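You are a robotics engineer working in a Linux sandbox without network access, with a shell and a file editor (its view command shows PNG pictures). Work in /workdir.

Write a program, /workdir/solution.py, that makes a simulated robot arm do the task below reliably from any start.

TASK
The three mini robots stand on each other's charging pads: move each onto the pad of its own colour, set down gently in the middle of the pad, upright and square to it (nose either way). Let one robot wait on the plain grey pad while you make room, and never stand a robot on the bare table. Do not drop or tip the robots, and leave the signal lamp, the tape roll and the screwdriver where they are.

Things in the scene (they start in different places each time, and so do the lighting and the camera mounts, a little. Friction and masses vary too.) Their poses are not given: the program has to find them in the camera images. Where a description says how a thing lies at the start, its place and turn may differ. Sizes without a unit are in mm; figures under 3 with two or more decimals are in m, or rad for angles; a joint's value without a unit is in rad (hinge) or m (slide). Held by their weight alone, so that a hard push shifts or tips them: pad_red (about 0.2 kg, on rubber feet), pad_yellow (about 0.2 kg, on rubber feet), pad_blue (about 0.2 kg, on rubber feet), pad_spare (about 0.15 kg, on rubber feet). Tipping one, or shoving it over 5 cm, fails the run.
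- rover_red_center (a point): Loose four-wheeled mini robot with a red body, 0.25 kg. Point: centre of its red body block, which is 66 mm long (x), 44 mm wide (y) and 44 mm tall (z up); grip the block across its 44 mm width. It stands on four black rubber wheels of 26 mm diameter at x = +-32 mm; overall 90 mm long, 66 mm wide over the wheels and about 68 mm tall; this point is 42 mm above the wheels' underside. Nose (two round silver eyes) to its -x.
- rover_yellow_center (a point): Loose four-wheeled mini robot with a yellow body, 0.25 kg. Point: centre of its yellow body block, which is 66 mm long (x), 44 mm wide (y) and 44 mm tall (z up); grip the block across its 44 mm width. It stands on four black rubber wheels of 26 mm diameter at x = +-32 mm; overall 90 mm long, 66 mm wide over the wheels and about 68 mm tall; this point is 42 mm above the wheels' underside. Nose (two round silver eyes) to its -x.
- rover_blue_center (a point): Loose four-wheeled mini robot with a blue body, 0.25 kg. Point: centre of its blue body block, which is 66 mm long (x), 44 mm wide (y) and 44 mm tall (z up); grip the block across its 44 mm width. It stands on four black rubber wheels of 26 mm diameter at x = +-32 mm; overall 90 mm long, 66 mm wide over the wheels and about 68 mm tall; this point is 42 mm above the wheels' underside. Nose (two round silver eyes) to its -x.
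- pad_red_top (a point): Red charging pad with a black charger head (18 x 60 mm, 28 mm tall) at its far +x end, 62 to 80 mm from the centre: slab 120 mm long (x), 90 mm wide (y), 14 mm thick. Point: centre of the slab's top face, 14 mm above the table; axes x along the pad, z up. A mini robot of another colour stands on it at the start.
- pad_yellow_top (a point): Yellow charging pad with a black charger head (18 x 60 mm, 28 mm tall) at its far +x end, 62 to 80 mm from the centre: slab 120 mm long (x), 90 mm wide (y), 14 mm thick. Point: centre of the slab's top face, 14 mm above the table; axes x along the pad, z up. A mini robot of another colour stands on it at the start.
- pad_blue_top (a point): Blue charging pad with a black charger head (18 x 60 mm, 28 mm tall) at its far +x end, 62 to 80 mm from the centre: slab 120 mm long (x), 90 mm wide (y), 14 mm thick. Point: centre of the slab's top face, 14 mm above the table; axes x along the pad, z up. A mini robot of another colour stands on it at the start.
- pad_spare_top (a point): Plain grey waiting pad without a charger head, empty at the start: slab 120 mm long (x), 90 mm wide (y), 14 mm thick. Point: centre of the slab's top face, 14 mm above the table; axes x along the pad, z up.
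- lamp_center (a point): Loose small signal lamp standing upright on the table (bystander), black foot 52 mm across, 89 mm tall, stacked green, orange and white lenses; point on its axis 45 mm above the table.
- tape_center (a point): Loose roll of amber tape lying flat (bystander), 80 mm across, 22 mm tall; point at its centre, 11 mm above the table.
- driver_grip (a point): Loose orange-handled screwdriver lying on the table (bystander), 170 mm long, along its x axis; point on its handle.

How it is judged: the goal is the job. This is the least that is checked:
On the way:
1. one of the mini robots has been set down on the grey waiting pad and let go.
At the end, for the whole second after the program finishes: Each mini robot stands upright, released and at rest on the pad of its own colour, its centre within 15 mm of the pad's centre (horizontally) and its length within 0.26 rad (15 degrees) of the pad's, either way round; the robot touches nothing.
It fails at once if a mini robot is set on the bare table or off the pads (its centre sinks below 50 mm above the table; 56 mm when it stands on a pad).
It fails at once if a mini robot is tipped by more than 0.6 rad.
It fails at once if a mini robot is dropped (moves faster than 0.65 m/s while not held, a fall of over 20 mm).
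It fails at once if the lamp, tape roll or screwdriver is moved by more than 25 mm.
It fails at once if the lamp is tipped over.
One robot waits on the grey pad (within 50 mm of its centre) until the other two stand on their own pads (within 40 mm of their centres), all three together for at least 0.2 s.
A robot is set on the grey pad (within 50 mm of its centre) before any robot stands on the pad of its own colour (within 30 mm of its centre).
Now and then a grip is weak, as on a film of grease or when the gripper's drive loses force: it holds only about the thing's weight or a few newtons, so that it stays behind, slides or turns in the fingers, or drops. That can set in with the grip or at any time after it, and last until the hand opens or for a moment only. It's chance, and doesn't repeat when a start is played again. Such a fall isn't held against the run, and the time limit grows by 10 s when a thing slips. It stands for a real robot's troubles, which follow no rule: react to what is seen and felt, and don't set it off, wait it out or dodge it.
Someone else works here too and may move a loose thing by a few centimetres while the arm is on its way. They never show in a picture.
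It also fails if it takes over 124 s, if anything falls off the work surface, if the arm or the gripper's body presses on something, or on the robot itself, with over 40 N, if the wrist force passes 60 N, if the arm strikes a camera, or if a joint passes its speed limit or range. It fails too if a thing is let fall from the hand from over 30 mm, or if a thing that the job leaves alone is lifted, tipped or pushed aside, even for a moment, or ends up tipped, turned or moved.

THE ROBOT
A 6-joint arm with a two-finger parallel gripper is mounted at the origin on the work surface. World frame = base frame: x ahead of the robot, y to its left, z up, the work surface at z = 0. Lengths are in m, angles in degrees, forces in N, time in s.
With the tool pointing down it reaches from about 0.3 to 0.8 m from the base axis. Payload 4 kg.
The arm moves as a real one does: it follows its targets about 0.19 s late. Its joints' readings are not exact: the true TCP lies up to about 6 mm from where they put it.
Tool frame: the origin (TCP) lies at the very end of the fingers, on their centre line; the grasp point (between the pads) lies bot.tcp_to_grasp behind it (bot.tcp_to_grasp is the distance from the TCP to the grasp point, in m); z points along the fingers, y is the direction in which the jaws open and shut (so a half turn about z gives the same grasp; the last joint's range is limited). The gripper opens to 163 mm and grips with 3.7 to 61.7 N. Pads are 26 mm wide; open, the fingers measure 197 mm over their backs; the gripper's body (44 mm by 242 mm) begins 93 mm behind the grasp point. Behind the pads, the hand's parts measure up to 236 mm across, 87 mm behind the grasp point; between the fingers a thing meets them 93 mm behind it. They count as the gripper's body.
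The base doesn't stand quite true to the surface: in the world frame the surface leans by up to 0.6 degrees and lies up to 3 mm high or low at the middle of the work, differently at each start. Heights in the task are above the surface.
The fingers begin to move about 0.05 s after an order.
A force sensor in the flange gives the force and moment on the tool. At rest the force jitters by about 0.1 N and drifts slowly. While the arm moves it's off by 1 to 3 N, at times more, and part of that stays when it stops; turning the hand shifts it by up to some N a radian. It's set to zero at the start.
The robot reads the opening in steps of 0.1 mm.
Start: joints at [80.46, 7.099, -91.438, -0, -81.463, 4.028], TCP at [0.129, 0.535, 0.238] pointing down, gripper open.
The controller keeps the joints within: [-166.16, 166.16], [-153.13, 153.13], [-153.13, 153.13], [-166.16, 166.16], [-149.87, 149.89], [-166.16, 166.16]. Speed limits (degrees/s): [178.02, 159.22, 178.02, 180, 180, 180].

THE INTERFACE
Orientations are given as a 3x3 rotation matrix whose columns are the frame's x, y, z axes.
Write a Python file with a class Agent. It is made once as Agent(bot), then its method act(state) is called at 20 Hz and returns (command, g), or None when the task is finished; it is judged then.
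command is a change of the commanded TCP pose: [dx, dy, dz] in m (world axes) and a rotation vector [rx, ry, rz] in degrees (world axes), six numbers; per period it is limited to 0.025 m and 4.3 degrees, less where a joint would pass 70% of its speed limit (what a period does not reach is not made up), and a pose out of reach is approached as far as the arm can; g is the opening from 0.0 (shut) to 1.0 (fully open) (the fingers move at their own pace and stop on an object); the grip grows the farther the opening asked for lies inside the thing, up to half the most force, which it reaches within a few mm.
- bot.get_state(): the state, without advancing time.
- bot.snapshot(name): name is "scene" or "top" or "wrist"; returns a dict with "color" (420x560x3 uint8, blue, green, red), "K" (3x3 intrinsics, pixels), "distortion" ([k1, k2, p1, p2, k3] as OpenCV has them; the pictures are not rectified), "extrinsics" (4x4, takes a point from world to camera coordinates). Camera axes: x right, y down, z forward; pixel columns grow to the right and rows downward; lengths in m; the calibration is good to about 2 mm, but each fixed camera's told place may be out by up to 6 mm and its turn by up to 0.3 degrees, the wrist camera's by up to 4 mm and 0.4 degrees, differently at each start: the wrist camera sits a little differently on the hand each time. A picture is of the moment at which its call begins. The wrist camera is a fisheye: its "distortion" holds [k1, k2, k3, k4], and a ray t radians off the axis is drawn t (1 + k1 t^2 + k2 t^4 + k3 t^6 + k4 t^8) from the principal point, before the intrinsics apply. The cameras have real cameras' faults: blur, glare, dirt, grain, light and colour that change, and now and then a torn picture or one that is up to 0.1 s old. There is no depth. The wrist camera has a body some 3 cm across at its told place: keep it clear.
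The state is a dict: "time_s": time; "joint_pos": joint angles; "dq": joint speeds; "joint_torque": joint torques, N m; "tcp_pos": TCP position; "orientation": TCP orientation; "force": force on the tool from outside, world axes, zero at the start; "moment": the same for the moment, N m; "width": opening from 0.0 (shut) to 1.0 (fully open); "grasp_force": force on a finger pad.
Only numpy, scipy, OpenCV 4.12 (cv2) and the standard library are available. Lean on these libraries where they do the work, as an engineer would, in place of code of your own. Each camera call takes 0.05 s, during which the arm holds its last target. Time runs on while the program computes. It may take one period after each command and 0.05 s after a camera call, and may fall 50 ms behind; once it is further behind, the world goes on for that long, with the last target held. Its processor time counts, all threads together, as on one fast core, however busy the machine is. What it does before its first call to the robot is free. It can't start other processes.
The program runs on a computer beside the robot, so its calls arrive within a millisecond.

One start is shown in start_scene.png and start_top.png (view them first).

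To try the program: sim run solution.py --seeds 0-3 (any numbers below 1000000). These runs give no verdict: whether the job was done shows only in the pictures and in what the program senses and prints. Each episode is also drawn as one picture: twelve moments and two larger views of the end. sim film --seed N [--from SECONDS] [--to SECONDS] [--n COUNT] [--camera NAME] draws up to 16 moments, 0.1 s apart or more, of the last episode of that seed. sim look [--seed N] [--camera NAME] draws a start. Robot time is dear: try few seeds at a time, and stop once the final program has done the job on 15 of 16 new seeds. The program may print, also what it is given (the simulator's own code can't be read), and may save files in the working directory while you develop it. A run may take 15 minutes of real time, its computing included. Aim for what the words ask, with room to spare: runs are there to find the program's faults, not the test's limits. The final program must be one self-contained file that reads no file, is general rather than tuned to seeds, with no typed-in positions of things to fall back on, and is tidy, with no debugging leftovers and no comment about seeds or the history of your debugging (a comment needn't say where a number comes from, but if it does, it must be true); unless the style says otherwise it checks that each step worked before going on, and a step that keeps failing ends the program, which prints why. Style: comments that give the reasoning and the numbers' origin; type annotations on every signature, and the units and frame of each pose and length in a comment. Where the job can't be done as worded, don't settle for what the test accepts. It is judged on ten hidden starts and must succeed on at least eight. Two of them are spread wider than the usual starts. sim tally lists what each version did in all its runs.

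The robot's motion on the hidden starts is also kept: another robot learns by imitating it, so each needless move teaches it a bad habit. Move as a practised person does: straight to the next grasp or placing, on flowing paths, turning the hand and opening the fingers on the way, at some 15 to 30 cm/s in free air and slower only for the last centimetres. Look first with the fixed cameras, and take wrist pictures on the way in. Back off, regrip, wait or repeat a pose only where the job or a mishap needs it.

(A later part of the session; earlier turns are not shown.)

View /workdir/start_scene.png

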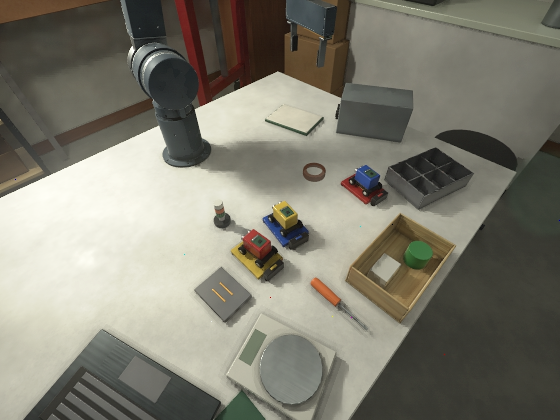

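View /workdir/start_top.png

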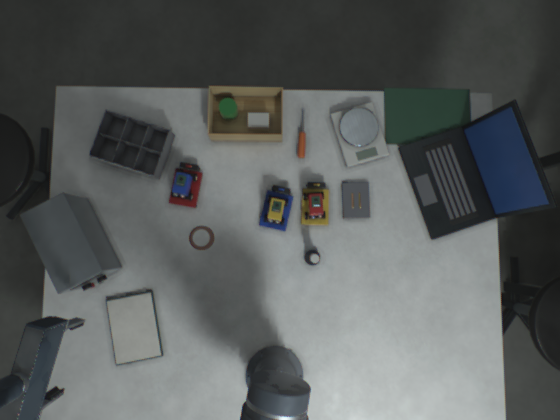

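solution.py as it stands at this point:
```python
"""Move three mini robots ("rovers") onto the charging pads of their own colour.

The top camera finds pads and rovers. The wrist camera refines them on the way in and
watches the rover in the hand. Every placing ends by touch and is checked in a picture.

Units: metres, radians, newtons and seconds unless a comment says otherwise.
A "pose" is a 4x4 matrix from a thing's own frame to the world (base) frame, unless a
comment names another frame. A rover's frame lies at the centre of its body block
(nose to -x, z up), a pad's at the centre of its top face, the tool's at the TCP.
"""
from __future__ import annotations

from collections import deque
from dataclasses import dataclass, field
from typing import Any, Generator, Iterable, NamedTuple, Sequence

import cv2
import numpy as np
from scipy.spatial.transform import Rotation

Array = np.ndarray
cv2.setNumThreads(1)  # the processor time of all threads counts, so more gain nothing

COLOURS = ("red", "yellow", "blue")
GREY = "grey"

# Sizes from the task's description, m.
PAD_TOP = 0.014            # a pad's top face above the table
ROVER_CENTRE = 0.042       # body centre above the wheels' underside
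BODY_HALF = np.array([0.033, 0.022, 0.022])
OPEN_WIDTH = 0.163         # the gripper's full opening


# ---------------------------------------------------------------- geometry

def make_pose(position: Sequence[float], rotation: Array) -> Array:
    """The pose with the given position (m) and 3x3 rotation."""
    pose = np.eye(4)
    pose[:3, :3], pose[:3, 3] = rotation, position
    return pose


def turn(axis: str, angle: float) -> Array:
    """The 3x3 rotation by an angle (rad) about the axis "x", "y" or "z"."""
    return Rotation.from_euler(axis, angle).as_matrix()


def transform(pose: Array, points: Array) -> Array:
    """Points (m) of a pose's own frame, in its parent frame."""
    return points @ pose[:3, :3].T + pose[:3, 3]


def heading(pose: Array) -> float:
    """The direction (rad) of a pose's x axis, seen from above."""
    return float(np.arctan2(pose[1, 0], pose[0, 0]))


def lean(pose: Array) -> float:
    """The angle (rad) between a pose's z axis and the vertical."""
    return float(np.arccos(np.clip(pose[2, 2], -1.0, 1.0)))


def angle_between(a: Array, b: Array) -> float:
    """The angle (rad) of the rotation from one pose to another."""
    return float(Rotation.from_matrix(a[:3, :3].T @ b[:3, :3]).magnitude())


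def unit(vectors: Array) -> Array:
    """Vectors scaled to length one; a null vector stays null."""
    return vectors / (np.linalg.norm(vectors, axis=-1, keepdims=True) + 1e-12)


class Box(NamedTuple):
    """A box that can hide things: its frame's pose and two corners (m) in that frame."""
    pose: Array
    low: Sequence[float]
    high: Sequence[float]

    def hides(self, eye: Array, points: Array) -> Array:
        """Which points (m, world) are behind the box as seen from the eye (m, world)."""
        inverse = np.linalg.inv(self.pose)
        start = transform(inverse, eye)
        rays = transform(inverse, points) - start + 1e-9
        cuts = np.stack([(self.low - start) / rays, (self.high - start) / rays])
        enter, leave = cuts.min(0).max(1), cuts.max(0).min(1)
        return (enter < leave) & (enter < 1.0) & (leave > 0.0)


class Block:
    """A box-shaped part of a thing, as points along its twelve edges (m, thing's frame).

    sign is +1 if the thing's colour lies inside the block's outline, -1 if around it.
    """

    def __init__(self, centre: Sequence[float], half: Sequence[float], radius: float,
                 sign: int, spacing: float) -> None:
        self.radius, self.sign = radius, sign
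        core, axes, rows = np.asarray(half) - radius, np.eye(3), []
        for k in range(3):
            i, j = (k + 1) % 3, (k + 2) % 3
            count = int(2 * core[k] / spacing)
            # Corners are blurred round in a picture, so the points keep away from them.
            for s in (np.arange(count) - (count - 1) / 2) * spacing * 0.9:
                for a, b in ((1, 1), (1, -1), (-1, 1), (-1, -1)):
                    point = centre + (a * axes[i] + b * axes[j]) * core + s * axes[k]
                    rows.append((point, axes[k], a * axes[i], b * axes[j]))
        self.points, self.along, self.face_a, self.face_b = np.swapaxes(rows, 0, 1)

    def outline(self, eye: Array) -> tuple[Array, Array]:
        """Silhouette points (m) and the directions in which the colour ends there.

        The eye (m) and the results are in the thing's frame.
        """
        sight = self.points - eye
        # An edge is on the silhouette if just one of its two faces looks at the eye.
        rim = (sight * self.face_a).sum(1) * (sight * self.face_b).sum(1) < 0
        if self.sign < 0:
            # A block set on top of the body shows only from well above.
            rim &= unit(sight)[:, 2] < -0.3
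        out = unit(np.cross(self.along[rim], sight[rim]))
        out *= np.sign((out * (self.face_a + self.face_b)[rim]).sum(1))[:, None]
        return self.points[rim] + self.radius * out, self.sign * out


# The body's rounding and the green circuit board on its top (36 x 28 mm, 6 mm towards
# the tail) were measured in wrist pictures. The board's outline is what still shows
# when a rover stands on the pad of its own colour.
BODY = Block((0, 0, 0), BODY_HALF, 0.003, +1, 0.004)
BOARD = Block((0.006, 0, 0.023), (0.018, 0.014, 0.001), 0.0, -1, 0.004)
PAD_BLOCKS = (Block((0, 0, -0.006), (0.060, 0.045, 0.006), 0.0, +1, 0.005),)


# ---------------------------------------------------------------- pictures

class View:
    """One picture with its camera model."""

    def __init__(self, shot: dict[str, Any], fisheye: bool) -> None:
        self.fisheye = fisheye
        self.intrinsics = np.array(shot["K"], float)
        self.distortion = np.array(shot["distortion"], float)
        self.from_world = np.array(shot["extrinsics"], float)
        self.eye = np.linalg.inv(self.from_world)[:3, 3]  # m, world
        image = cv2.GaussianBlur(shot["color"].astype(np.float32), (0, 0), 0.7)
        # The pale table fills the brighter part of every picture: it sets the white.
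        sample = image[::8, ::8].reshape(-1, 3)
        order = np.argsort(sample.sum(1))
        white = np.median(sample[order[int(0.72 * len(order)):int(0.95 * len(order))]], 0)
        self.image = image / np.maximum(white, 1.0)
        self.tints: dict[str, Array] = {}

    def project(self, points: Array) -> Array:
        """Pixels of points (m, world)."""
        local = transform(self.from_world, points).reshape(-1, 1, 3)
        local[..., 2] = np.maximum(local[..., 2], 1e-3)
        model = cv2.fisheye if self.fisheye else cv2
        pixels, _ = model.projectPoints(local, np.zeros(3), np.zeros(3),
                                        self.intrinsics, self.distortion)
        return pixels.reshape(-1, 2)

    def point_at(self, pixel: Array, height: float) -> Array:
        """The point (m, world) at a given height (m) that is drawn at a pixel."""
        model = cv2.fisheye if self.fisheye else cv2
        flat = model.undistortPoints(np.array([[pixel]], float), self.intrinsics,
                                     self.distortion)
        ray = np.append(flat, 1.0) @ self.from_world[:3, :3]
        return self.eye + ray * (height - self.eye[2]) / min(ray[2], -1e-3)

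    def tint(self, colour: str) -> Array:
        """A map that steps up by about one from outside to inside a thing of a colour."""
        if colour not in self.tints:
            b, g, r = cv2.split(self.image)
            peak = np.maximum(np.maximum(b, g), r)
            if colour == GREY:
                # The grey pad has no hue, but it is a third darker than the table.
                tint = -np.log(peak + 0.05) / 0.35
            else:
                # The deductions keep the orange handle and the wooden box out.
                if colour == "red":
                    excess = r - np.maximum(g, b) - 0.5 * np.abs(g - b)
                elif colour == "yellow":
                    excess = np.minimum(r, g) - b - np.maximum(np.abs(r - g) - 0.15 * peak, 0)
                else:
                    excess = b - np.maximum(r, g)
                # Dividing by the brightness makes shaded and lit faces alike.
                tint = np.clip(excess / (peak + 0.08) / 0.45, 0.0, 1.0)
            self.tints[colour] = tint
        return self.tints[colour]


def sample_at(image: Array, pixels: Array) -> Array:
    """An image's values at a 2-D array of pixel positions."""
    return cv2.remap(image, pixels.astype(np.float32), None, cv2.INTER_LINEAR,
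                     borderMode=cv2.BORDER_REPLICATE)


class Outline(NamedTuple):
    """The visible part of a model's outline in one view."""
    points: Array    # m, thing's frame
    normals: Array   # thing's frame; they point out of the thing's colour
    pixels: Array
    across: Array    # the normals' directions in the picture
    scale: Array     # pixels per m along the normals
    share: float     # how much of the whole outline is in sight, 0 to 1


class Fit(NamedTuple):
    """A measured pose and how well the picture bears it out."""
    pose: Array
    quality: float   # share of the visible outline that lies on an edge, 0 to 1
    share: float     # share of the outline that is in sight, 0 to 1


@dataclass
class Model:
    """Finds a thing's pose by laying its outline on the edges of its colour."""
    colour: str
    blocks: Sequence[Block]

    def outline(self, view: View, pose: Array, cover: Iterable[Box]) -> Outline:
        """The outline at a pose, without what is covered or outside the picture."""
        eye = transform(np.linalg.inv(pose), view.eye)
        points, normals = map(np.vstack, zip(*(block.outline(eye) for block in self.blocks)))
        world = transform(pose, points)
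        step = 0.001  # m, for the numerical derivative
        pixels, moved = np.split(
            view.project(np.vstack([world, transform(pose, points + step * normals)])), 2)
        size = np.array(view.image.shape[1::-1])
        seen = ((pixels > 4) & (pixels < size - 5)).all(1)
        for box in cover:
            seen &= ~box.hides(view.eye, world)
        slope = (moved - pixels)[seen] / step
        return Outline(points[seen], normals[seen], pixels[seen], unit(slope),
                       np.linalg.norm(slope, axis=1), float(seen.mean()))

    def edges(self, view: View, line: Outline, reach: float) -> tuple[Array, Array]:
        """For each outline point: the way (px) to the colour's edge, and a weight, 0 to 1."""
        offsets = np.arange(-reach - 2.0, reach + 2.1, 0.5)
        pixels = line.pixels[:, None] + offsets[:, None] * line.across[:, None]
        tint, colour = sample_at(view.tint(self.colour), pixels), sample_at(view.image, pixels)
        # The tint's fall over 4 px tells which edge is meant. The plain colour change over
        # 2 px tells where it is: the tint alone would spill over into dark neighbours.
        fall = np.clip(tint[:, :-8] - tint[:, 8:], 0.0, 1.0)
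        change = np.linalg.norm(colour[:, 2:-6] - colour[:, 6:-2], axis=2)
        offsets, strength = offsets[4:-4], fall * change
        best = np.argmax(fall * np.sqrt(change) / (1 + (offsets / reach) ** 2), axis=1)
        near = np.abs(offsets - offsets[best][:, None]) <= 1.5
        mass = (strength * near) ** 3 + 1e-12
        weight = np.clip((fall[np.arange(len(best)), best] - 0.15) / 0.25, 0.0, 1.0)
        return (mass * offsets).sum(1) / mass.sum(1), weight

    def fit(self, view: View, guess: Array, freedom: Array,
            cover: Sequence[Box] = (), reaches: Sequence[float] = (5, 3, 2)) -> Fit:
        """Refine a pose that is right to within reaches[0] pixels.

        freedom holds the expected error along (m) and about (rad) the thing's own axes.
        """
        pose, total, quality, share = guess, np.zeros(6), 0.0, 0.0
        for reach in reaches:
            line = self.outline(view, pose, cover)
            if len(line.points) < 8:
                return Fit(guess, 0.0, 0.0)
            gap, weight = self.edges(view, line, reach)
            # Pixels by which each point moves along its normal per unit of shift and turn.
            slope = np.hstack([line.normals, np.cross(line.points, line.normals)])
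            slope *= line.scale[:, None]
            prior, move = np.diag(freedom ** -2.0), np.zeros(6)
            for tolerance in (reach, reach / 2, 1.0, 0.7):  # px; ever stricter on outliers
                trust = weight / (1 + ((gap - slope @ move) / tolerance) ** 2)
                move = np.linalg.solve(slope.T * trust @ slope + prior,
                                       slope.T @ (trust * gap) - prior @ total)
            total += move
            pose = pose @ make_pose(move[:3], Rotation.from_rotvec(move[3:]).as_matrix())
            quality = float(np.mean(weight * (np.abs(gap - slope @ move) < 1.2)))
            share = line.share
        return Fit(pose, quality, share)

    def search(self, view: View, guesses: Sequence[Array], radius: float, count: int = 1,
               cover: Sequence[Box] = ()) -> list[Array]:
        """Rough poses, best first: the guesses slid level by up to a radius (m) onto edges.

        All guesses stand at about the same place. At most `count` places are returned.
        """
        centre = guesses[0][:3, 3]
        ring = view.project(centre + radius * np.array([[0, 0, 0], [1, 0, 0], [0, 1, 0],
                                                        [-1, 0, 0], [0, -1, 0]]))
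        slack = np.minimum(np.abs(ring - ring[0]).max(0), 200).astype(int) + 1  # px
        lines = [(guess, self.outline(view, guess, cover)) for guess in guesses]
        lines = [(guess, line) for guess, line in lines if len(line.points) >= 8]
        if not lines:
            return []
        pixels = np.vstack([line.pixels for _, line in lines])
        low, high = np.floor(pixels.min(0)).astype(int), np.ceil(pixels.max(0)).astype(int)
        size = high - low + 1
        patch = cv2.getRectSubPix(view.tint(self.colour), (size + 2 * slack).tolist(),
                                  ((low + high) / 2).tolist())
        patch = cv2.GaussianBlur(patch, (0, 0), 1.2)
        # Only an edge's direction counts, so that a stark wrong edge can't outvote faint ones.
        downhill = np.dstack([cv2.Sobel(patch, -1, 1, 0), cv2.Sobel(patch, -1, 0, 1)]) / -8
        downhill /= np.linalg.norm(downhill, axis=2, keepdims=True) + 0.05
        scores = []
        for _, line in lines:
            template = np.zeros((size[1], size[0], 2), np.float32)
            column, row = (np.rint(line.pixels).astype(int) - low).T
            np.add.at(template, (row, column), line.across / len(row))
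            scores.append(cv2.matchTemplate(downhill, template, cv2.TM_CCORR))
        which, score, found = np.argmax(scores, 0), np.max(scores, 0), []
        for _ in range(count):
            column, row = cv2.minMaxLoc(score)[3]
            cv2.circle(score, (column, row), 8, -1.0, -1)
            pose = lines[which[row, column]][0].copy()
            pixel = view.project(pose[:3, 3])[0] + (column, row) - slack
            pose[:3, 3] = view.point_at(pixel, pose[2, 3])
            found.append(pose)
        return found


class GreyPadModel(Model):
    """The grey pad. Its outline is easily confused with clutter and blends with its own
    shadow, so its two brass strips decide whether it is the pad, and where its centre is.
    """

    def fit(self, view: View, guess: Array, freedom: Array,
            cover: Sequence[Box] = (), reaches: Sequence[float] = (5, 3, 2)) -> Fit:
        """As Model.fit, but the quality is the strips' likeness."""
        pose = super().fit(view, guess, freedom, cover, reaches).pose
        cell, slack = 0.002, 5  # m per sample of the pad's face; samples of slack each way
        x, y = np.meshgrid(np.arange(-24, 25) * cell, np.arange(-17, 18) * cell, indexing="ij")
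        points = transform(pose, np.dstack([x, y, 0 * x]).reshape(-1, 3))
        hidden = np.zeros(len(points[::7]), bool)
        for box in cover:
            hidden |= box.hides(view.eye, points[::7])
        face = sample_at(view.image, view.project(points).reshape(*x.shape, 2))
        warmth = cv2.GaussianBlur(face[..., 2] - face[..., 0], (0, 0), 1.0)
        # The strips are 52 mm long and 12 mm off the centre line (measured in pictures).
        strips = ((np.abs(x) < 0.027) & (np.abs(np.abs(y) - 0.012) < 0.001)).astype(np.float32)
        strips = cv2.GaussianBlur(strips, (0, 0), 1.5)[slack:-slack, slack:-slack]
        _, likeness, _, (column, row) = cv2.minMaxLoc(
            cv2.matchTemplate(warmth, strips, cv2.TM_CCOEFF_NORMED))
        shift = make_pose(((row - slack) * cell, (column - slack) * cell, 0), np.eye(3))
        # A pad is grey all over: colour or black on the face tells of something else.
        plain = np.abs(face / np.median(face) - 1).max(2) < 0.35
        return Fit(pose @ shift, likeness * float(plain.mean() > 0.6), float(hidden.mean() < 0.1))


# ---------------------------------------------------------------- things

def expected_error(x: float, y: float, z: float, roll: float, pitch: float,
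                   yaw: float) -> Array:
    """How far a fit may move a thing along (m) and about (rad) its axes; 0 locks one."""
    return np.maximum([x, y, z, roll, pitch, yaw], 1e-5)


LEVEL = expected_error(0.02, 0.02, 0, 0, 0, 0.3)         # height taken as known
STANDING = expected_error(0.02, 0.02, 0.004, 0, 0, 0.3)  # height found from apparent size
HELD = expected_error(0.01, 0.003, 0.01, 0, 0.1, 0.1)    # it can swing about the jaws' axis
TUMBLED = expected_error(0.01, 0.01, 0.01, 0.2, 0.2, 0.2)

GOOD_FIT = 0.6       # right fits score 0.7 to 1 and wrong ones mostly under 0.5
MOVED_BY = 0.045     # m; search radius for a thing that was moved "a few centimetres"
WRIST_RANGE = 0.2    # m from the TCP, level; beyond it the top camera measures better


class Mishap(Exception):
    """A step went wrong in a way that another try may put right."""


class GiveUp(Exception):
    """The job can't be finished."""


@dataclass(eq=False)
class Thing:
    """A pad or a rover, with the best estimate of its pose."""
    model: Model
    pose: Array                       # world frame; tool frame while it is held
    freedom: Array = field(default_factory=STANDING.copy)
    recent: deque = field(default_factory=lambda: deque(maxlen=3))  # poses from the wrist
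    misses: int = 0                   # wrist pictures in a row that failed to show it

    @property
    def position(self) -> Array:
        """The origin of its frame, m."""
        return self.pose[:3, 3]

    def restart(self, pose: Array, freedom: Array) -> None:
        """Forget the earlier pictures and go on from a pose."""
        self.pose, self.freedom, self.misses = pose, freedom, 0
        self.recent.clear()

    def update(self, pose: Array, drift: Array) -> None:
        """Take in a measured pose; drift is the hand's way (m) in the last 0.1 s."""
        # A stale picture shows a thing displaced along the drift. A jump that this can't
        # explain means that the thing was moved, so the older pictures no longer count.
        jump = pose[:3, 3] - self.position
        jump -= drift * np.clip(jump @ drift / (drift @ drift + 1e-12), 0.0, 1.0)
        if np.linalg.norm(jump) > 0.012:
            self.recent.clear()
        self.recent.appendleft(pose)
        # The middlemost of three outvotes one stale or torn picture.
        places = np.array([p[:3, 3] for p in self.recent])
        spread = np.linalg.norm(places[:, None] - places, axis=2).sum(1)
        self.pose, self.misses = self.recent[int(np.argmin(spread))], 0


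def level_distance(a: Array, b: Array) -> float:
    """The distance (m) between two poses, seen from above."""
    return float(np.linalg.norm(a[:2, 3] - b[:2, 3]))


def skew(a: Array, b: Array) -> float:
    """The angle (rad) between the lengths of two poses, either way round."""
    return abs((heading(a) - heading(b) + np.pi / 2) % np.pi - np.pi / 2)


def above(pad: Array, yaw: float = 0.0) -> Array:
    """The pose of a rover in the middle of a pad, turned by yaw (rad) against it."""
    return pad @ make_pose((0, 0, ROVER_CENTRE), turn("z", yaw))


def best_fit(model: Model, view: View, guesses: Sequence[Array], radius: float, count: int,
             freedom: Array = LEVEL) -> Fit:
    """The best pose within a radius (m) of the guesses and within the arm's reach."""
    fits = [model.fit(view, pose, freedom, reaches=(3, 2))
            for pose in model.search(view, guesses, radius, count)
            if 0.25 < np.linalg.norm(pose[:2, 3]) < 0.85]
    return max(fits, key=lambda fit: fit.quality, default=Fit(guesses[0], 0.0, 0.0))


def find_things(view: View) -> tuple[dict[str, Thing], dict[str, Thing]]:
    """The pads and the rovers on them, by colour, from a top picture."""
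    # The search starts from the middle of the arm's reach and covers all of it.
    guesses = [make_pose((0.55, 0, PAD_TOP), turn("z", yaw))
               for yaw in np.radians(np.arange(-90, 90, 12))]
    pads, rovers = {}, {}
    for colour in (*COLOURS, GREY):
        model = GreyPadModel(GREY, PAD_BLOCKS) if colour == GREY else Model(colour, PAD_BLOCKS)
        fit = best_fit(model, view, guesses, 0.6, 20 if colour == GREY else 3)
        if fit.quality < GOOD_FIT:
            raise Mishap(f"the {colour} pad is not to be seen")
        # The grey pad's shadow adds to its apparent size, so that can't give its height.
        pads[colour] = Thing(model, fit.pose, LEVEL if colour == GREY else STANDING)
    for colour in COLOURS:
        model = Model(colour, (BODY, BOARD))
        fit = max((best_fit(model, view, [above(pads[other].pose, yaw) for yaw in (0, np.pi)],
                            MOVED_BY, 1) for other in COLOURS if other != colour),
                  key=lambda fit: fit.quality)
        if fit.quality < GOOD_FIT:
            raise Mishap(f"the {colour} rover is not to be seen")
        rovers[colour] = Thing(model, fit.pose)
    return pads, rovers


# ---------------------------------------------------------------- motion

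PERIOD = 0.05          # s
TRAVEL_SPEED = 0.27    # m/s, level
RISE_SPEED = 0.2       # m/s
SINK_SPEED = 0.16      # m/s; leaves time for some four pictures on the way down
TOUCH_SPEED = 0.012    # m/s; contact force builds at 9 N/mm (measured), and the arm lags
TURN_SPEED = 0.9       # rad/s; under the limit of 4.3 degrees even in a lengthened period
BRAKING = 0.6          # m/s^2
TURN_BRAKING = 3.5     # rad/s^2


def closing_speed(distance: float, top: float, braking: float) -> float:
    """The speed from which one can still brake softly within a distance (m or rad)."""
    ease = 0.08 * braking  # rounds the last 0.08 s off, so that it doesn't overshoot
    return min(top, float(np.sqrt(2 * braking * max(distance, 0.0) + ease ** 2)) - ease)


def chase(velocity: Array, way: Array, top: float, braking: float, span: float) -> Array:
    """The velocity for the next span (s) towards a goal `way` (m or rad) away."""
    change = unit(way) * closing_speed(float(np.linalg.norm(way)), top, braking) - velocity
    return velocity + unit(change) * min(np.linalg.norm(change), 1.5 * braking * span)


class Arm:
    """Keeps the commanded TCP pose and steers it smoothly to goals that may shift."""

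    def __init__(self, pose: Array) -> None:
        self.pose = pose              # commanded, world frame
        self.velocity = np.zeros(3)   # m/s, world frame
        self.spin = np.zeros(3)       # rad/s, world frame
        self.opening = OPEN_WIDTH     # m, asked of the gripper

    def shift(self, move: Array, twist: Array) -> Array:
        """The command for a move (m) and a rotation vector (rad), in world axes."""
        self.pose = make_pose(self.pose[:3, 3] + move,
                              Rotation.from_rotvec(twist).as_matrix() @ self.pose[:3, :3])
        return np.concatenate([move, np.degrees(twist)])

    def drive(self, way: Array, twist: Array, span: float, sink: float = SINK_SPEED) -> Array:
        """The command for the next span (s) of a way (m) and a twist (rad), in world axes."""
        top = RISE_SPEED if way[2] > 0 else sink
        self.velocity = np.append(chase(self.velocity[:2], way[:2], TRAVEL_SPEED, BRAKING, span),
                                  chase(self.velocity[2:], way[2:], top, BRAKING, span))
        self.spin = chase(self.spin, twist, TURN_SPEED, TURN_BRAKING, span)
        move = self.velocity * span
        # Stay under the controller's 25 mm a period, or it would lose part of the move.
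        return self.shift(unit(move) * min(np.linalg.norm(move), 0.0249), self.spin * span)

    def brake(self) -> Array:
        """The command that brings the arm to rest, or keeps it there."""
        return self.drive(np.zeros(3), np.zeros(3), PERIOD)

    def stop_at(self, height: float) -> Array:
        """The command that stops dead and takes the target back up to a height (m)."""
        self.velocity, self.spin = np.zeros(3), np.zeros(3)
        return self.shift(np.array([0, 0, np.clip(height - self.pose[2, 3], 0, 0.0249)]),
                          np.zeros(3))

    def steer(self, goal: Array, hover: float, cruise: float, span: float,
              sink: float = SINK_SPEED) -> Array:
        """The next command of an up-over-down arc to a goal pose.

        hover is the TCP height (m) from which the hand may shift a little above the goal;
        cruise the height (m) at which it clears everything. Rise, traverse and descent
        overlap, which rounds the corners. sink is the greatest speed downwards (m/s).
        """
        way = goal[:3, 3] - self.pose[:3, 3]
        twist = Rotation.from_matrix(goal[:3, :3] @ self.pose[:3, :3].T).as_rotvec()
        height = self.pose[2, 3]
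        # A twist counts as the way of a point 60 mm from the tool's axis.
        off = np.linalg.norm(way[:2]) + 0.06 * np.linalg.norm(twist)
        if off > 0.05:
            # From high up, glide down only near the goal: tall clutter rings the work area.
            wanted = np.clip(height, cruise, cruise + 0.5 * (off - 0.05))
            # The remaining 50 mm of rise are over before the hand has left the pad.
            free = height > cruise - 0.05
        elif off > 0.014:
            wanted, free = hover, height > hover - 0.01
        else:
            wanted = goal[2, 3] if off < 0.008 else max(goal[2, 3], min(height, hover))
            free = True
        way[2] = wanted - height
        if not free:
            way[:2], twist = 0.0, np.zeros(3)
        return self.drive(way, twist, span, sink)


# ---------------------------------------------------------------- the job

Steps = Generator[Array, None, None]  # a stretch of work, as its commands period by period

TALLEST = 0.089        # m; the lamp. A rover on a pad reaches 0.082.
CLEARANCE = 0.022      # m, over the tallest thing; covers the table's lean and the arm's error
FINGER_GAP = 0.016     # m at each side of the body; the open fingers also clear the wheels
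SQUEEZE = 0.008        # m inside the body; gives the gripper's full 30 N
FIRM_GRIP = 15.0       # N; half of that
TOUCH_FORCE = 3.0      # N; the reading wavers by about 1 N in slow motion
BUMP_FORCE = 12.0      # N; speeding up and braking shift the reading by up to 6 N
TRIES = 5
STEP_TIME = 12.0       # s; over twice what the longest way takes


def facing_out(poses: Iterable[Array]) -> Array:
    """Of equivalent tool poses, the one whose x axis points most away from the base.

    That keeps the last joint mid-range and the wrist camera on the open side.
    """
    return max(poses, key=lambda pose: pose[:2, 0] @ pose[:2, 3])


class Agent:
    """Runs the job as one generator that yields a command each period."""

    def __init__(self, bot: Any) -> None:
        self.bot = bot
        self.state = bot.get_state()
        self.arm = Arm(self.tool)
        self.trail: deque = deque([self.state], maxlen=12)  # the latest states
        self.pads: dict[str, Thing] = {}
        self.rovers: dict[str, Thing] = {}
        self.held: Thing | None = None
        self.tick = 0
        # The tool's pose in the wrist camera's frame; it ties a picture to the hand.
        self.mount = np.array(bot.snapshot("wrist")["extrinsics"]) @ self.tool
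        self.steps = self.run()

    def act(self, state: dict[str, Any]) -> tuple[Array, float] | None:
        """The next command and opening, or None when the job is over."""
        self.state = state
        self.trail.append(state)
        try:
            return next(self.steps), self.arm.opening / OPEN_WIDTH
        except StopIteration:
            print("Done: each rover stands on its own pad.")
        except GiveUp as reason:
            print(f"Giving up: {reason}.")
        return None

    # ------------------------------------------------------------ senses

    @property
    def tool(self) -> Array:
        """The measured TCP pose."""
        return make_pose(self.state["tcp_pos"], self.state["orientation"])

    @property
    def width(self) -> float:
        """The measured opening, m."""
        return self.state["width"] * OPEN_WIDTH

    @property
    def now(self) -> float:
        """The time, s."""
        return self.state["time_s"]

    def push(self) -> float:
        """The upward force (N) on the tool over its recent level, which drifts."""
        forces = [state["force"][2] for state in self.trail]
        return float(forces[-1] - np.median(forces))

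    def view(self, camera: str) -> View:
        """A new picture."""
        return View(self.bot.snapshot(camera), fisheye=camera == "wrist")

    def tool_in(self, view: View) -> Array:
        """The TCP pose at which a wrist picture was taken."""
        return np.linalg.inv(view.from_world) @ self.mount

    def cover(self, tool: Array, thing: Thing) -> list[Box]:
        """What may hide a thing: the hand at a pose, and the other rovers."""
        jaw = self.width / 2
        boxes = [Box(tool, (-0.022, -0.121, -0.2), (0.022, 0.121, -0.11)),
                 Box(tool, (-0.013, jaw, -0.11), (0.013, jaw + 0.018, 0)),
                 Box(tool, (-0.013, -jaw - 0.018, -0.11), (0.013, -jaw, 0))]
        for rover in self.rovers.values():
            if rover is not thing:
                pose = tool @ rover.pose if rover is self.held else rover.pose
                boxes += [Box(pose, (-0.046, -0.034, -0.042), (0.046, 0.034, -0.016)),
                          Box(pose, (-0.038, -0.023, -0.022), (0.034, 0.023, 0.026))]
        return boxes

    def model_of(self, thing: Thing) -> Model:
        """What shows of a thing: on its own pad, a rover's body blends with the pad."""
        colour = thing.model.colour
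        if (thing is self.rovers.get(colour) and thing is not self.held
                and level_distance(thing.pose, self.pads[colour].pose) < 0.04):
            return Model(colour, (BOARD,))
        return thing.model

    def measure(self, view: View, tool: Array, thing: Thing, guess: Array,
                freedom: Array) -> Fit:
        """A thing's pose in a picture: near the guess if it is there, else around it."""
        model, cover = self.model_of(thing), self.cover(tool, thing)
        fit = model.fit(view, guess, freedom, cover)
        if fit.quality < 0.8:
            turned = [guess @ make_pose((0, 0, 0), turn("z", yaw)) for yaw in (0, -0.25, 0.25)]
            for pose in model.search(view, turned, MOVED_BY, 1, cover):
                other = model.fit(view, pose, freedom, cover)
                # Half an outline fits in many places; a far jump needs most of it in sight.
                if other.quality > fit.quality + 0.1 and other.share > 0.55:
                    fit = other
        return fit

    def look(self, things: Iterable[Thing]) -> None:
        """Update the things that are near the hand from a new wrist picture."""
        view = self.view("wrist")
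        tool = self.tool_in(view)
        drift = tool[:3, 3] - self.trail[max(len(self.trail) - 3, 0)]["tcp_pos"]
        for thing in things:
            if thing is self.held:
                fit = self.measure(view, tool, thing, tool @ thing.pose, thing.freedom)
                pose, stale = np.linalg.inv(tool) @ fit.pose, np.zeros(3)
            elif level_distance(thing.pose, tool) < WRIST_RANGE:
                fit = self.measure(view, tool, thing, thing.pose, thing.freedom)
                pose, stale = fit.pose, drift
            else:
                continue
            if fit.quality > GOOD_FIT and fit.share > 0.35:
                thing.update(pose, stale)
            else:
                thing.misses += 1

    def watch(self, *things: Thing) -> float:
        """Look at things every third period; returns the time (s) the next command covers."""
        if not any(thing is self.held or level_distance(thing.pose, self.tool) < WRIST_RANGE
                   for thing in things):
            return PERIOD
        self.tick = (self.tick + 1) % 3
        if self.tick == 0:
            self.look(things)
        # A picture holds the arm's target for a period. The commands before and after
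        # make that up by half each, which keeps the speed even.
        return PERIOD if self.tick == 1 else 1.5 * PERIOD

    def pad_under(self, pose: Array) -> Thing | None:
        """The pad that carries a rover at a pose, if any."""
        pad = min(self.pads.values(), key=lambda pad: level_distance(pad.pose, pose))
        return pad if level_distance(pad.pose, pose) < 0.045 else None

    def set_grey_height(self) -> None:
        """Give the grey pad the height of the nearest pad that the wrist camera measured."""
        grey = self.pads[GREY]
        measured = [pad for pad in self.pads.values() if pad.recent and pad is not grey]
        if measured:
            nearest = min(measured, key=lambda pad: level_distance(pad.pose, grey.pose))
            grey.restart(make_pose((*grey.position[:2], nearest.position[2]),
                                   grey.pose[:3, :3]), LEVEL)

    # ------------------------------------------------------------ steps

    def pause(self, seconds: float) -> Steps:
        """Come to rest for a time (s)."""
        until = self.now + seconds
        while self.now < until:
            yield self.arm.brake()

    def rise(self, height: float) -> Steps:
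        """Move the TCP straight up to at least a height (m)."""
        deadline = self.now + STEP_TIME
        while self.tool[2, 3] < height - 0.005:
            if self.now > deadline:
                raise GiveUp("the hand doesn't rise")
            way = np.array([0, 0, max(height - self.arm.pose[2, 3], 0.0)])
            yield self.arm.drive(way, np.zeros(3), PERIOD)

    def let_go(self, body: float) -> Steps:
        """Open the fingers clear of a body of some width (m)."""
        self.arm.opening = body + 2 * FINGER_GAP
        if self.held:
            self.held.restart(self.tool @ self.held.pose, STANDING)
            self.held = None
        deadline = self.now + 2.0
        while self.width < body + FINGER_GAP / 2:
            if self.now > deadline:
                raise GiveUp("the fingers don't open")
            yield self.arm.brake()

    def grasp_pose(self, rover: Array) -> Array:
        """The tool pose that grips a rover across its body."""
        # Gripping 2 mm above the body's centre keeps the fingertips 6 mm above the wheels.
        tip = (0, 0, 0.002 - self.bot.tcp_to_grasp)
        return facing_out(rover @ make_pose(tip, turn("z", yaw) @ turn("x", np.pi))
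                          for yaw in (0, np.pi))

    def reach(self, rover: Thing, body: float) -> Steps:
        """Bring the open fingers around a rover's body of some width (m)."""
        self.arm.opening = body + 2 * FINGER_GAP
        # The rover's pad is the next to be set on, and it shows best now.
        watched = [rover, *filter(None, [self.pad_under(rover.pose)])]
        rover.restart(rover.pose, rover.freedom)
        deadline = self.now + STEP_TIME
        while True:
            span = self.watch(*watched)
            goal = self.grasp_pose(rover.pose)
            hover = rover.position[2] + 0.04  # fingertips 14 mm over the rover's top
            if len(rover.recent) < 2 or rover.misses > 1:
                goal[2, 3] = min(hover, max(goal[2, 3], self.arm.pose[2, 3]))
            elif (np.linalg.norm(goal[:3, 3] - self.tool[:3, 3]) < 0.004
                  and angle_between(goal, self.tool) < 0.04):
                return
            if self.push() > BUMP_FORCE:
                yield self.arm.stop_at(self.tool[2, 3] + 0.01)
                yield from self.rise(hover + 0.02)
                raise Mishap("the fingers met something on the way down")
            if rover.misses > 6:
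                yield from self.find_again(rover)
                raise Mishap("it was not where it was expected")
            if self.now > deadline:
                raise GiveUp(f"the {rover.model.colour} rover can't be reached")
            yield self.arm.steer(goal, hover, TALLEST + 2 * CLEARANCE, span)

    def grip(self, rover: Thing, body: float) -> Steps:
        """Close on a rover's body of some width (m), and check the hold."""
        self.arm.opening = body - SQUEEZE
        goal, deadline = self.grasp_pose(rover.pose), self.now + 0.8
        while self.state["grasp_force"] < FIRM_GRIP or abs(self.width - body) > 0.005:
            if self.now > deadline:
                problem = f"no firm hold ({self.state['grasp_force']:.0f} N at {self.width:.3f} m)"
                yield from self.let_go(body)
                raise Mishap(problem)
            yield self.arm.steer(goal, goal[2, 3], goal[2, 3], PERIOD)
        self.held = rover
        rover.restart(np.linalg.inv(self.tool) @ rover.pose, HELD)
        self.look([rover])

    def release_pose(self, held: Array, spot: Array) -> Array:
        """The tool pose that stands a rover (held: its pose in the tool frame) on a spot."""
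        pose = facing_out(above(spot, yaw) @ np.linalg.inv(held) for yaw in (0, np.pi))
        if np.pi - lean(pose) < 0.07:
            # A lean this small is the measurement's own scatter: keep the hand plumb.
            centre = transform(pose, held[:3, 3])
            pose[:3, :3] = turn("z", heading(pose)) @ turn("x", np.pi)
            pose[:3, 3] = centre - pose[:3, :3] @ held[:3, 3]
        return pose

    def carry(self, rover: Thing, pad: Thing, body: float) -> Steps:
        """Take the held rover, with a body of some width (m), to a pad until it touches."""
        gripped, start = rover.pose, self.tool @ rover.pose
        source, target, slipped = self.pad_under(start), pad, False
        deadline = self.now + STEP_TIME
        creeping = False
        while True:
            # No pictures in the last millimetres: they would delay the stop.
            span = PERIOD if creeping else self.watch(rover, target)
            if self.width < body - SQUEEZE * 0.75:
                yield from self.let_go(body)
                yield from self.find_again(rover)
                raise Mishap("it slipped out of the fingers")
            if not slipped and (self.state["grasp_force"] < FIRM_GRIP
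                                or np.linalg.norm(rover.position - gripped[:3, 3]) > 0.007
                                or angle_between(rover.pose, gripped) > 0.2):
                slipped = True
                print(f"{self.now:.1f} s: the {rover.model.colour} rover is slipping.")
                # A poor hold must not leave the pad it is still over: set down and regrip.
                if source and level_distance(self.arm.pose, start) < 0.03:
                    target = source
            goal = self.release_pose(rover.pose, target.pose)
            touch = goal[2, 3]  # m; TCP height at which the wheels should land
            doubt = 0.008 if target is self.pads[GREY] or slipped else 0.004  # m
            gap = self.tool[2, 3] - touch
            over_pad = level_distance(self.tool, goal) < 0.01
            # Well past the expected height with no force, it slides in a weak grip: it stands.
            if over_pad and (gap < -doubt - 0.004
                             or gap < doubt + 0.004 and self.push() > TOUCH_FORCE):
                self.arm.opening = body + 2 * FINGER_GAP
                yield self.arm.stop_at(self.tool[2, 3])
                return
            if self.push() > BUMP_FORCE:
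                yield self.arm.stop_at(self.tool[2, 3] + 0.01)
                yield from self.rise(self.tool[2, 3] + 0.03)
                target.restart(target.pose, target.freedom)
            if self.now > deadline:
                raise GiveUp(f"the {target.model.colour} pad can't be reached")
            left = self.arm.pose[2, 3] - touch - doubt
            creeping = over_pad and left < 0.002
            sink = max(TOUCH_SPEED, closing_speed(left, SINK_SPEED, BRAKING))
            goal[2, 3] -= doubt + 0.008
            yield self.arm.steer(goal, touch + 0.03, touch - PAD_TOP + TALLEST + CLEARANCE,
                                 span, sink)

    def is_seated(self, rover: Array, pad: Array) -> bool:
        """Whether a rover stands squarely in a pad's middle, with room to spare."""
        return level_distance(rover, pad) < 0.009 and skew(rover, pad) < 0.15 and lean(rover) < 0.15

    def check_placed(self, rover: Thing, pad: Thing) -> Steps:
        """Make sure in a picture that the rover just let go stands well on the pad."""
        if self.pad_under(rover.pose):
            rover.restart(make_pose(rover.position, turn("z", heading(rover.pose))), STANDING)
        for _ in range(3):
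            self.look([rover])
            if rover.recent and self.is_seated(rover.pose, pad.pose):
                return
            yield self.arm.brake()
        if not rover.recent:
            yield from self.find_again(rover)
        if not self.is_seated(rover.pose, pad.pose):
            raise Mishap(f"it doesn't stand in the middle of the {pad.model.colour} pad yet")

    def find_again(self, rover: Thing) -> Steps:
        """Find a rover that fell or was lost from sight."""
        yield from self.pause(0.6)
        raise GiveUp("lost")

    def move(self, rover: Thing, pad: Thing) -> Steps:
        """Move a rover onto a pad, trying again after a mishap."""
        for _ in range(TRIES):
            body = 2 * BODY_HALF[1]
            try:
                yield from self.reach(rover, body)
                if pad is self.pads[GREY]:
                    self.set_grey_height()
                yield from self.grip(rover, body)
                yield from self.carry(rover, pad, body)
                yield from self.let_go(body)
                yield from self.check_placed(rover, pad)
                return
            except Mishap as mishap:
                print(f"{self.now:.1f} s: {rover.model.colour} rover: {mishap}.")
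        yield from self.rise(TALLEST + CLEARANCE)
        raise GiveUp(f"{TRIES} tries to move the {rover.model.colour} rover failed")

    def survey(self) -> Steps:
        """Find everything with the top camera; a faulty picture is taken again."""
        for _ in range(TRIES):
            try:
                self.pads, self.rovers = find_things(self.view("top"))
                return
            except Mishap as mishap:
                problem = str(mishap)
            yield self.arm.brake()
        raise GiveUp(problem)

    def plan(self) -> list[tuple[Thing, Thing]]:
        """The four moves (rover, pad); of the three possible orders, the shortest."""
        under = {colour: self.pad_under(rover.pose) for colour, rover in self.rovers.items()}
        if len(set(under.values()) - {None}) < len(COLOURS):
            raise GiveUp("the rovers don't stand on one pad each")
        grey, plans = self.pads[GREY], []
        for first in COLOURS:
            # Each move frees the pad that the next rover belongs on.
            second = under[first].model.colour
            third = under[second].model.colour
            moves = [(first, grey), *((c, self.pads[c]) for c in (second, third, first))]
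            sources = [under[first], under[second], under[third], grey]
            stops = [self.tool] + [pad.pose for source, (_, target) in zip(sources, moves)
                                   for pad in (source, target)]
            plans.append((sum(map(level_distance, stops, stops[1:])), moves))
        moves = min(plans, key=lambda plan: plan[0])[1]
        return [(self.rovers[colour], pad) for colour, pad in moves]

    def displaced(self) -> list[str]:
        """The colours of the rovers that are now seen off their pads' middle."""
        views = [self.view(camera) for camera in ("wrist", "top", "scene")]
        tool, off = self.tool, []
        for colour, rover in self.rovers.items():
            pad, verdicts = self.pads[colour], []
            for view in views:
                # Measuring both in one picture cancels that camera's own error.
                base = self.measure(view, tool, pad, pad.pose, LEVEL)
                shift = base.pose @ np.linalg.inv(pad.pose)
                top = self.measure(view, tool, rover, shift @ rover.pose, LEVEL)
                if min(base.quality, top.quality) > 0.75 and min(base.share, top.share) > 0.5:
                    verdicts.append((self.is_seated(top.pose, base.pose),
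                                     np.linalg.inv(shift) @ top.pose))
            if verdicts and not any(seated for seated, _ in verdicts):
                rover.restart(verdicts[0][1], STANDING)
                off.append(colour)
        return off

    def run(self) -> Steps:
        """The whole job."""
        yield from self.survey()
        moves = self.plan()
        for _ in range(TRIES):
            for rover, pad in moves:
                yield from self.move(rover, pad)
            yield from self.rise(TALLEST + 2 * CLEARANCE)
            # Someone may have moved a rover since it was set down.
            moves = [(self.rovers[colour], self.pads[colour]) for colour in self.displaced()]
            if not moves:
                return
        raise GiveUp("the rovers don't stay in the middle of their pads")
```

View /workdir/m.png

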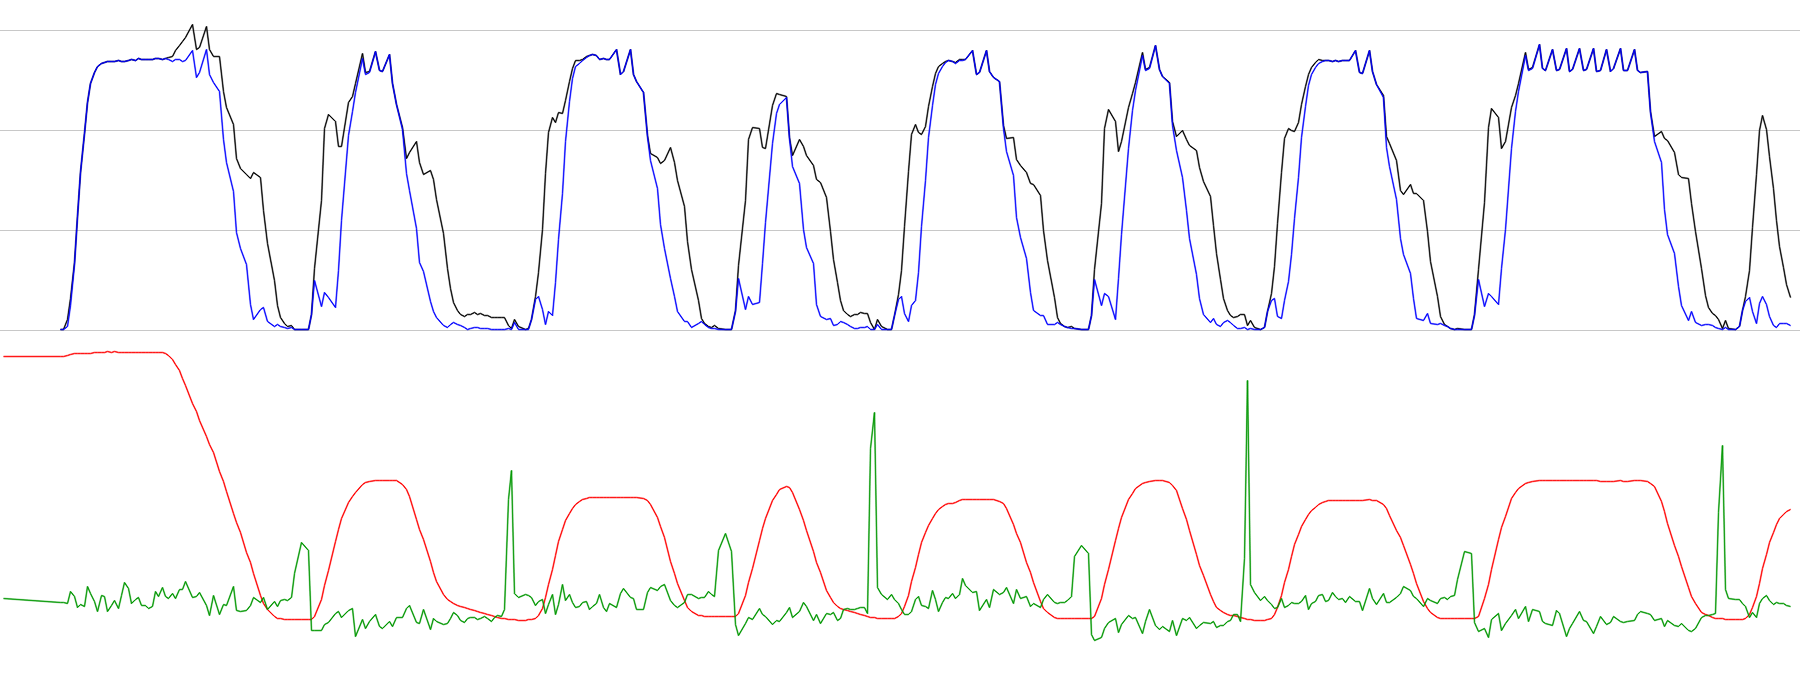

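```bash
cd /workdir; cat > ed.py <<'E'
def edit(*pairs,f='/workdir/solution.py'):
    s=open(f).read()
    for a,b in zip(pairs[::2],pairs[1::2]):
        if isinstance(a,tuple):
            assert s.count(a[0])==1,a
            i=s.index(a[0]); j=s.index(a[1],i); s=s[:i]+b+s[j:]
        else:
            assert s.count(a)==1,(s.count(a),a); s=s.replace(a,b)
    open(f,'w').write(s)
E
python3 - <<'E'
from ed import edit
edit(("        cell, slack = 0.002, 5","\n\n# -------"),'''        # The slack exceeds the strips' spacing, so one strip can't pass for the other.
        cell, slack = 0.002, 14  # m per sample of the pad's face; samples of slack each way
        x, y = np.meshgrid(np.arange(-19 - slack, 20 + slack) * cell,
                           np.arange(-12 - slack, 13 + slack) * cell, indexing="ij")
        grid = np.dstack([x, y, 0 * x])  # m, pad's frame
        pixels = view.project(transform(pose, grid.reshape(-1, 3))).reshape(*x.shape, 2)
        face = sample_at(view.image, pixels)
        warmth = cv2.GaussianBlur(face[..., 2] - face[..., 0], (0, 0), 1.0)
        # The strips are 52 mm long and 12 mm off the centre line (measured in pictures).
        strips = ((np.abs(x) < 0.027) & (np.abs(np.abs(y) - 0.012) < 0.001)).astype(np.float32)
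        strips = cv2.GaussianBlur(strips, (0, 0), 1.5)[slack:-slack, slack:-slack]
        _, likeness, _, (column, row) = cv2.minMaxLoc(
            cv2.matchTemplate(warmth, strips, cv2.TM_CCOEFF_NORMED))
        middle = np.s_[row:row + strips.shape[0]:3, column:column + strips.shape[1]:3]
        points = transform(pose, grid[middle].reshape(-1, 3))
        hidden = np.zeros(len(points), bool)
        for box in cover:
            hidden |= box.hides(view.eye, points)
        # The other pads have strips too, but they are not grey around them.
        typical = np.median(face[middle], axis=(0, 1))
        is_grey = typical.min() > 0.6 * typical.max()
        shift = make_pose(((row - slack) * cell, (column - slack) * cell, 0), np.eye(3))
        return Fit(pose @ shift, is_grey * max(likeness, 0.0) ** 2, float(hidden.mean() < 0.2))
''',
"the quality is the strips' likeness","the quality is the strips' squared correlation",
"TOUCH_SPEED = 0.012    # m/s; contact force builds at 9 N/mm (measured), and the arm lags","TOUCH_SPEED = 0.007    # m/s; the arm is stiff and lags: 16 mm/s was measured to give 20 N",
"doubt = 0.008 if target is self.pads[GREY] or slipped else 0.004  # m","doubt = 0.005 if target is self.pads[GREY] or slipped else 0.002  # m",
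"gap < -doubt - 0.004\n                             or gap < doubt + 0.004","gap < -doubt - 0.005\n                             or gap < doubt + 0.005",
"goal[2, 3] -= doubt + 0.008","goal[2, 3] -= doubt + 0.01",
"        goal, deadline = self.grasp_pose(rover.pose), self.now + 0.8\n","""        goal, deadline = self.grasp_pose(rover.pose), self.now + 0.8
        # Sinking on after the fingers have met the body would press it onto the pad.
        goal[2, 3] = max(goal[2, 3], self.tool[2, 3] - 0.0015)
""",
"slack = np.minimum(np.abs(ring - ring[0]).max(0), 200).astype(int) + 1  # px","slack = np.minimum(np.abs(ring - ring[0]).max(0), (190, 110)).astype(int) + 1  # px",
'for camera in ("wrist", "top", "scene")]','for camera in ("wrist", "top")]')
E
cat solution.py dbg.txt > dev.py; sim run dev.py --seeds 2-7
```

```text
seed 2: ran (14.73 s, 0.58 s of it while the program computed)
  peaks (forces smoothed over 0.04 s; joint_speed as a share of its limit): {'wrist_N': 8.42, 'joint_speed': 0.39}; upsets: ['pad_spare was moved 19 mm at 6.4 s']
  printed:
    9.6 placed yellow on grey: [ 0.3  0.1 33.8] skew 0.1 n1 padn2 fz+14.1
    12.3 s: the blue rover is slipping.
    Giving up: lost.
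    id 6469d9 t 13.4333
seed 3: ran (23.11 s, 0.61 s of it while the program computed)
  peaks (forces smoothed over 0.04 s; joint_speed as a share of its limit): {'wrist_N': 13.43, 'joint_speed': 0.29}; upsets: ['pad_spare was moved 25 mm at 5.7 s']
  printed:
    8.7 placed yellow on grey: [ 0.5 -6.2 35.4] skew 2.2 n1 padn0 fz+9.4
    14.4 placed blue on blue: [-0.2  0.7 42.8] skew 0.4 n1 padn3 fz+19.0
    19.2 placed red on red: [ 0.8 -0.5 44.7] skew 0.3 n1 padn3 fz+8.4
    Giving up: lost.
    id 85c3da t 21.8083
seed 4: ran (24.79 s, 0.59 s of it while the program computed)
  peaks (forces smoothed over 0.04 s; joint_speed as a share of its limit): {'wrist_N': 13.89, 'joint_speed': 0.22}
  printed:
    6.9 placed yellow on grey: [ 0.1  0.3 44. ] skew 0.3 n1 padn3 fz+11.2
    12.5 placed blue on blue: [ 0.8  0.8 42.9] skew 0.5 n1 padn3 fz+16.4
    17.7 placed red on red: [ 1.4  0.3 44.7] skew 0.3 n1 padn3 fz+19.4
    22.5 placed yellow on yellow: [-0.3  0.9 42.1] skew 0.3 n1 padn3 fz+20.3
    Done: each rover stands on its own pad.
    id 97805e t 23.3917
seed 5: ran (25.94 s, 0.69 s of it while the program computed)
  peaks (forces smoothed over 0.04 s; joint_speed as a share of its limit): {'wrist_N': 23.14, 'joint_speed': 0.28}
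  printed:
    6.9 placed blue on grey: [ 0.7  0.3 43.9] skew 0.1 n1 padn0 fz+11.1
    11.9 placed red on red: [ 0.5  0.4 45.9] skew 0.7 n1 padn3 fz+9.9
    17.6 placed yellow on yellow: [-0.1  0.7 45.9] skew 0.2 n1 padn3 fz+29.2
    23.5 placed blue on blue: [ 0.9  0.  43.4] skew 0.1 n1 padn3 fz+17.8
    Done: each rover stands on its own pad.
    id 5cb711 t 24.4333
seed 6: stopped at 26.22 s: the program stopped with an error, or used up its computing time (26.22 s, 0.62 s of it while the program computed)
  peaks (forces smoothed over 0.04 s; joint_speed as a share of its limit): {'wrist_N': 11.82, 'joint_speed': 0.38}
  printed:
    Traceback (most recent call last):
      File "/workdir/dev.py", line 973, in act
        print('id',s.id,'t',s.now); pickle.dump((s.L,s.I,s.M),open(f'/workdir/data/r_{s.id}.pkl','wb'))
                                    ~~~~~~~~~~~^^^^^^^^^^^^^^^^^^^^^^^^^^^^^^^^^^^^^^^^^^^^^^^^^^^^^^^^
    OSError: [Errno 27] File too large
    7.8 placed blue on grey: [ 0.6 -0.  44.9] skew 0.1 n1 padn2 fz+12.6
    12.8 placed red on red: [ 0.5  0.3 44.8] skew 0.7 n1 padn3 fz+15.1
    18.1 placed yellow on yellow: [ 0.8  0.6 42.8] skew 0.4 n1 padn3 fz+17.4
    25.3 placed blue on blue: [ 0.9  0.3 41.2] skew 1.5 n1 padn3 fz+8.1
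    Done: each rover stands on its own pad.
    id 48710c t 26.1167
seed 7: ran (7.89 s, 0.59 s of it while the program computed)
  peaks (forces smoothed over 0.04 s; joint_speed as a share of its limit): {'wrist_N': 2.6, 'joint_speed': 0.34}
  printed:
    5.6 s: the yellow rover is slipping.
    Giving up: lost.
    id c4403f t 6.5917
seed 2 drawn, picture: /workdir/pics/film_23_2.png
seed 3 drawn, picture: /workdir/pics/film_23_3.png
seed 4 drawn, picture: /workdir/pics/film_23_4.png
seed 5 drawn, picture: /workdir/pics/film_23_5.png
seed 6 drawn, picture: /workdir/pics/film_23_6.png
seed 7 drawn, picture: /workdir/pics/film_23_7.png
6 run
```

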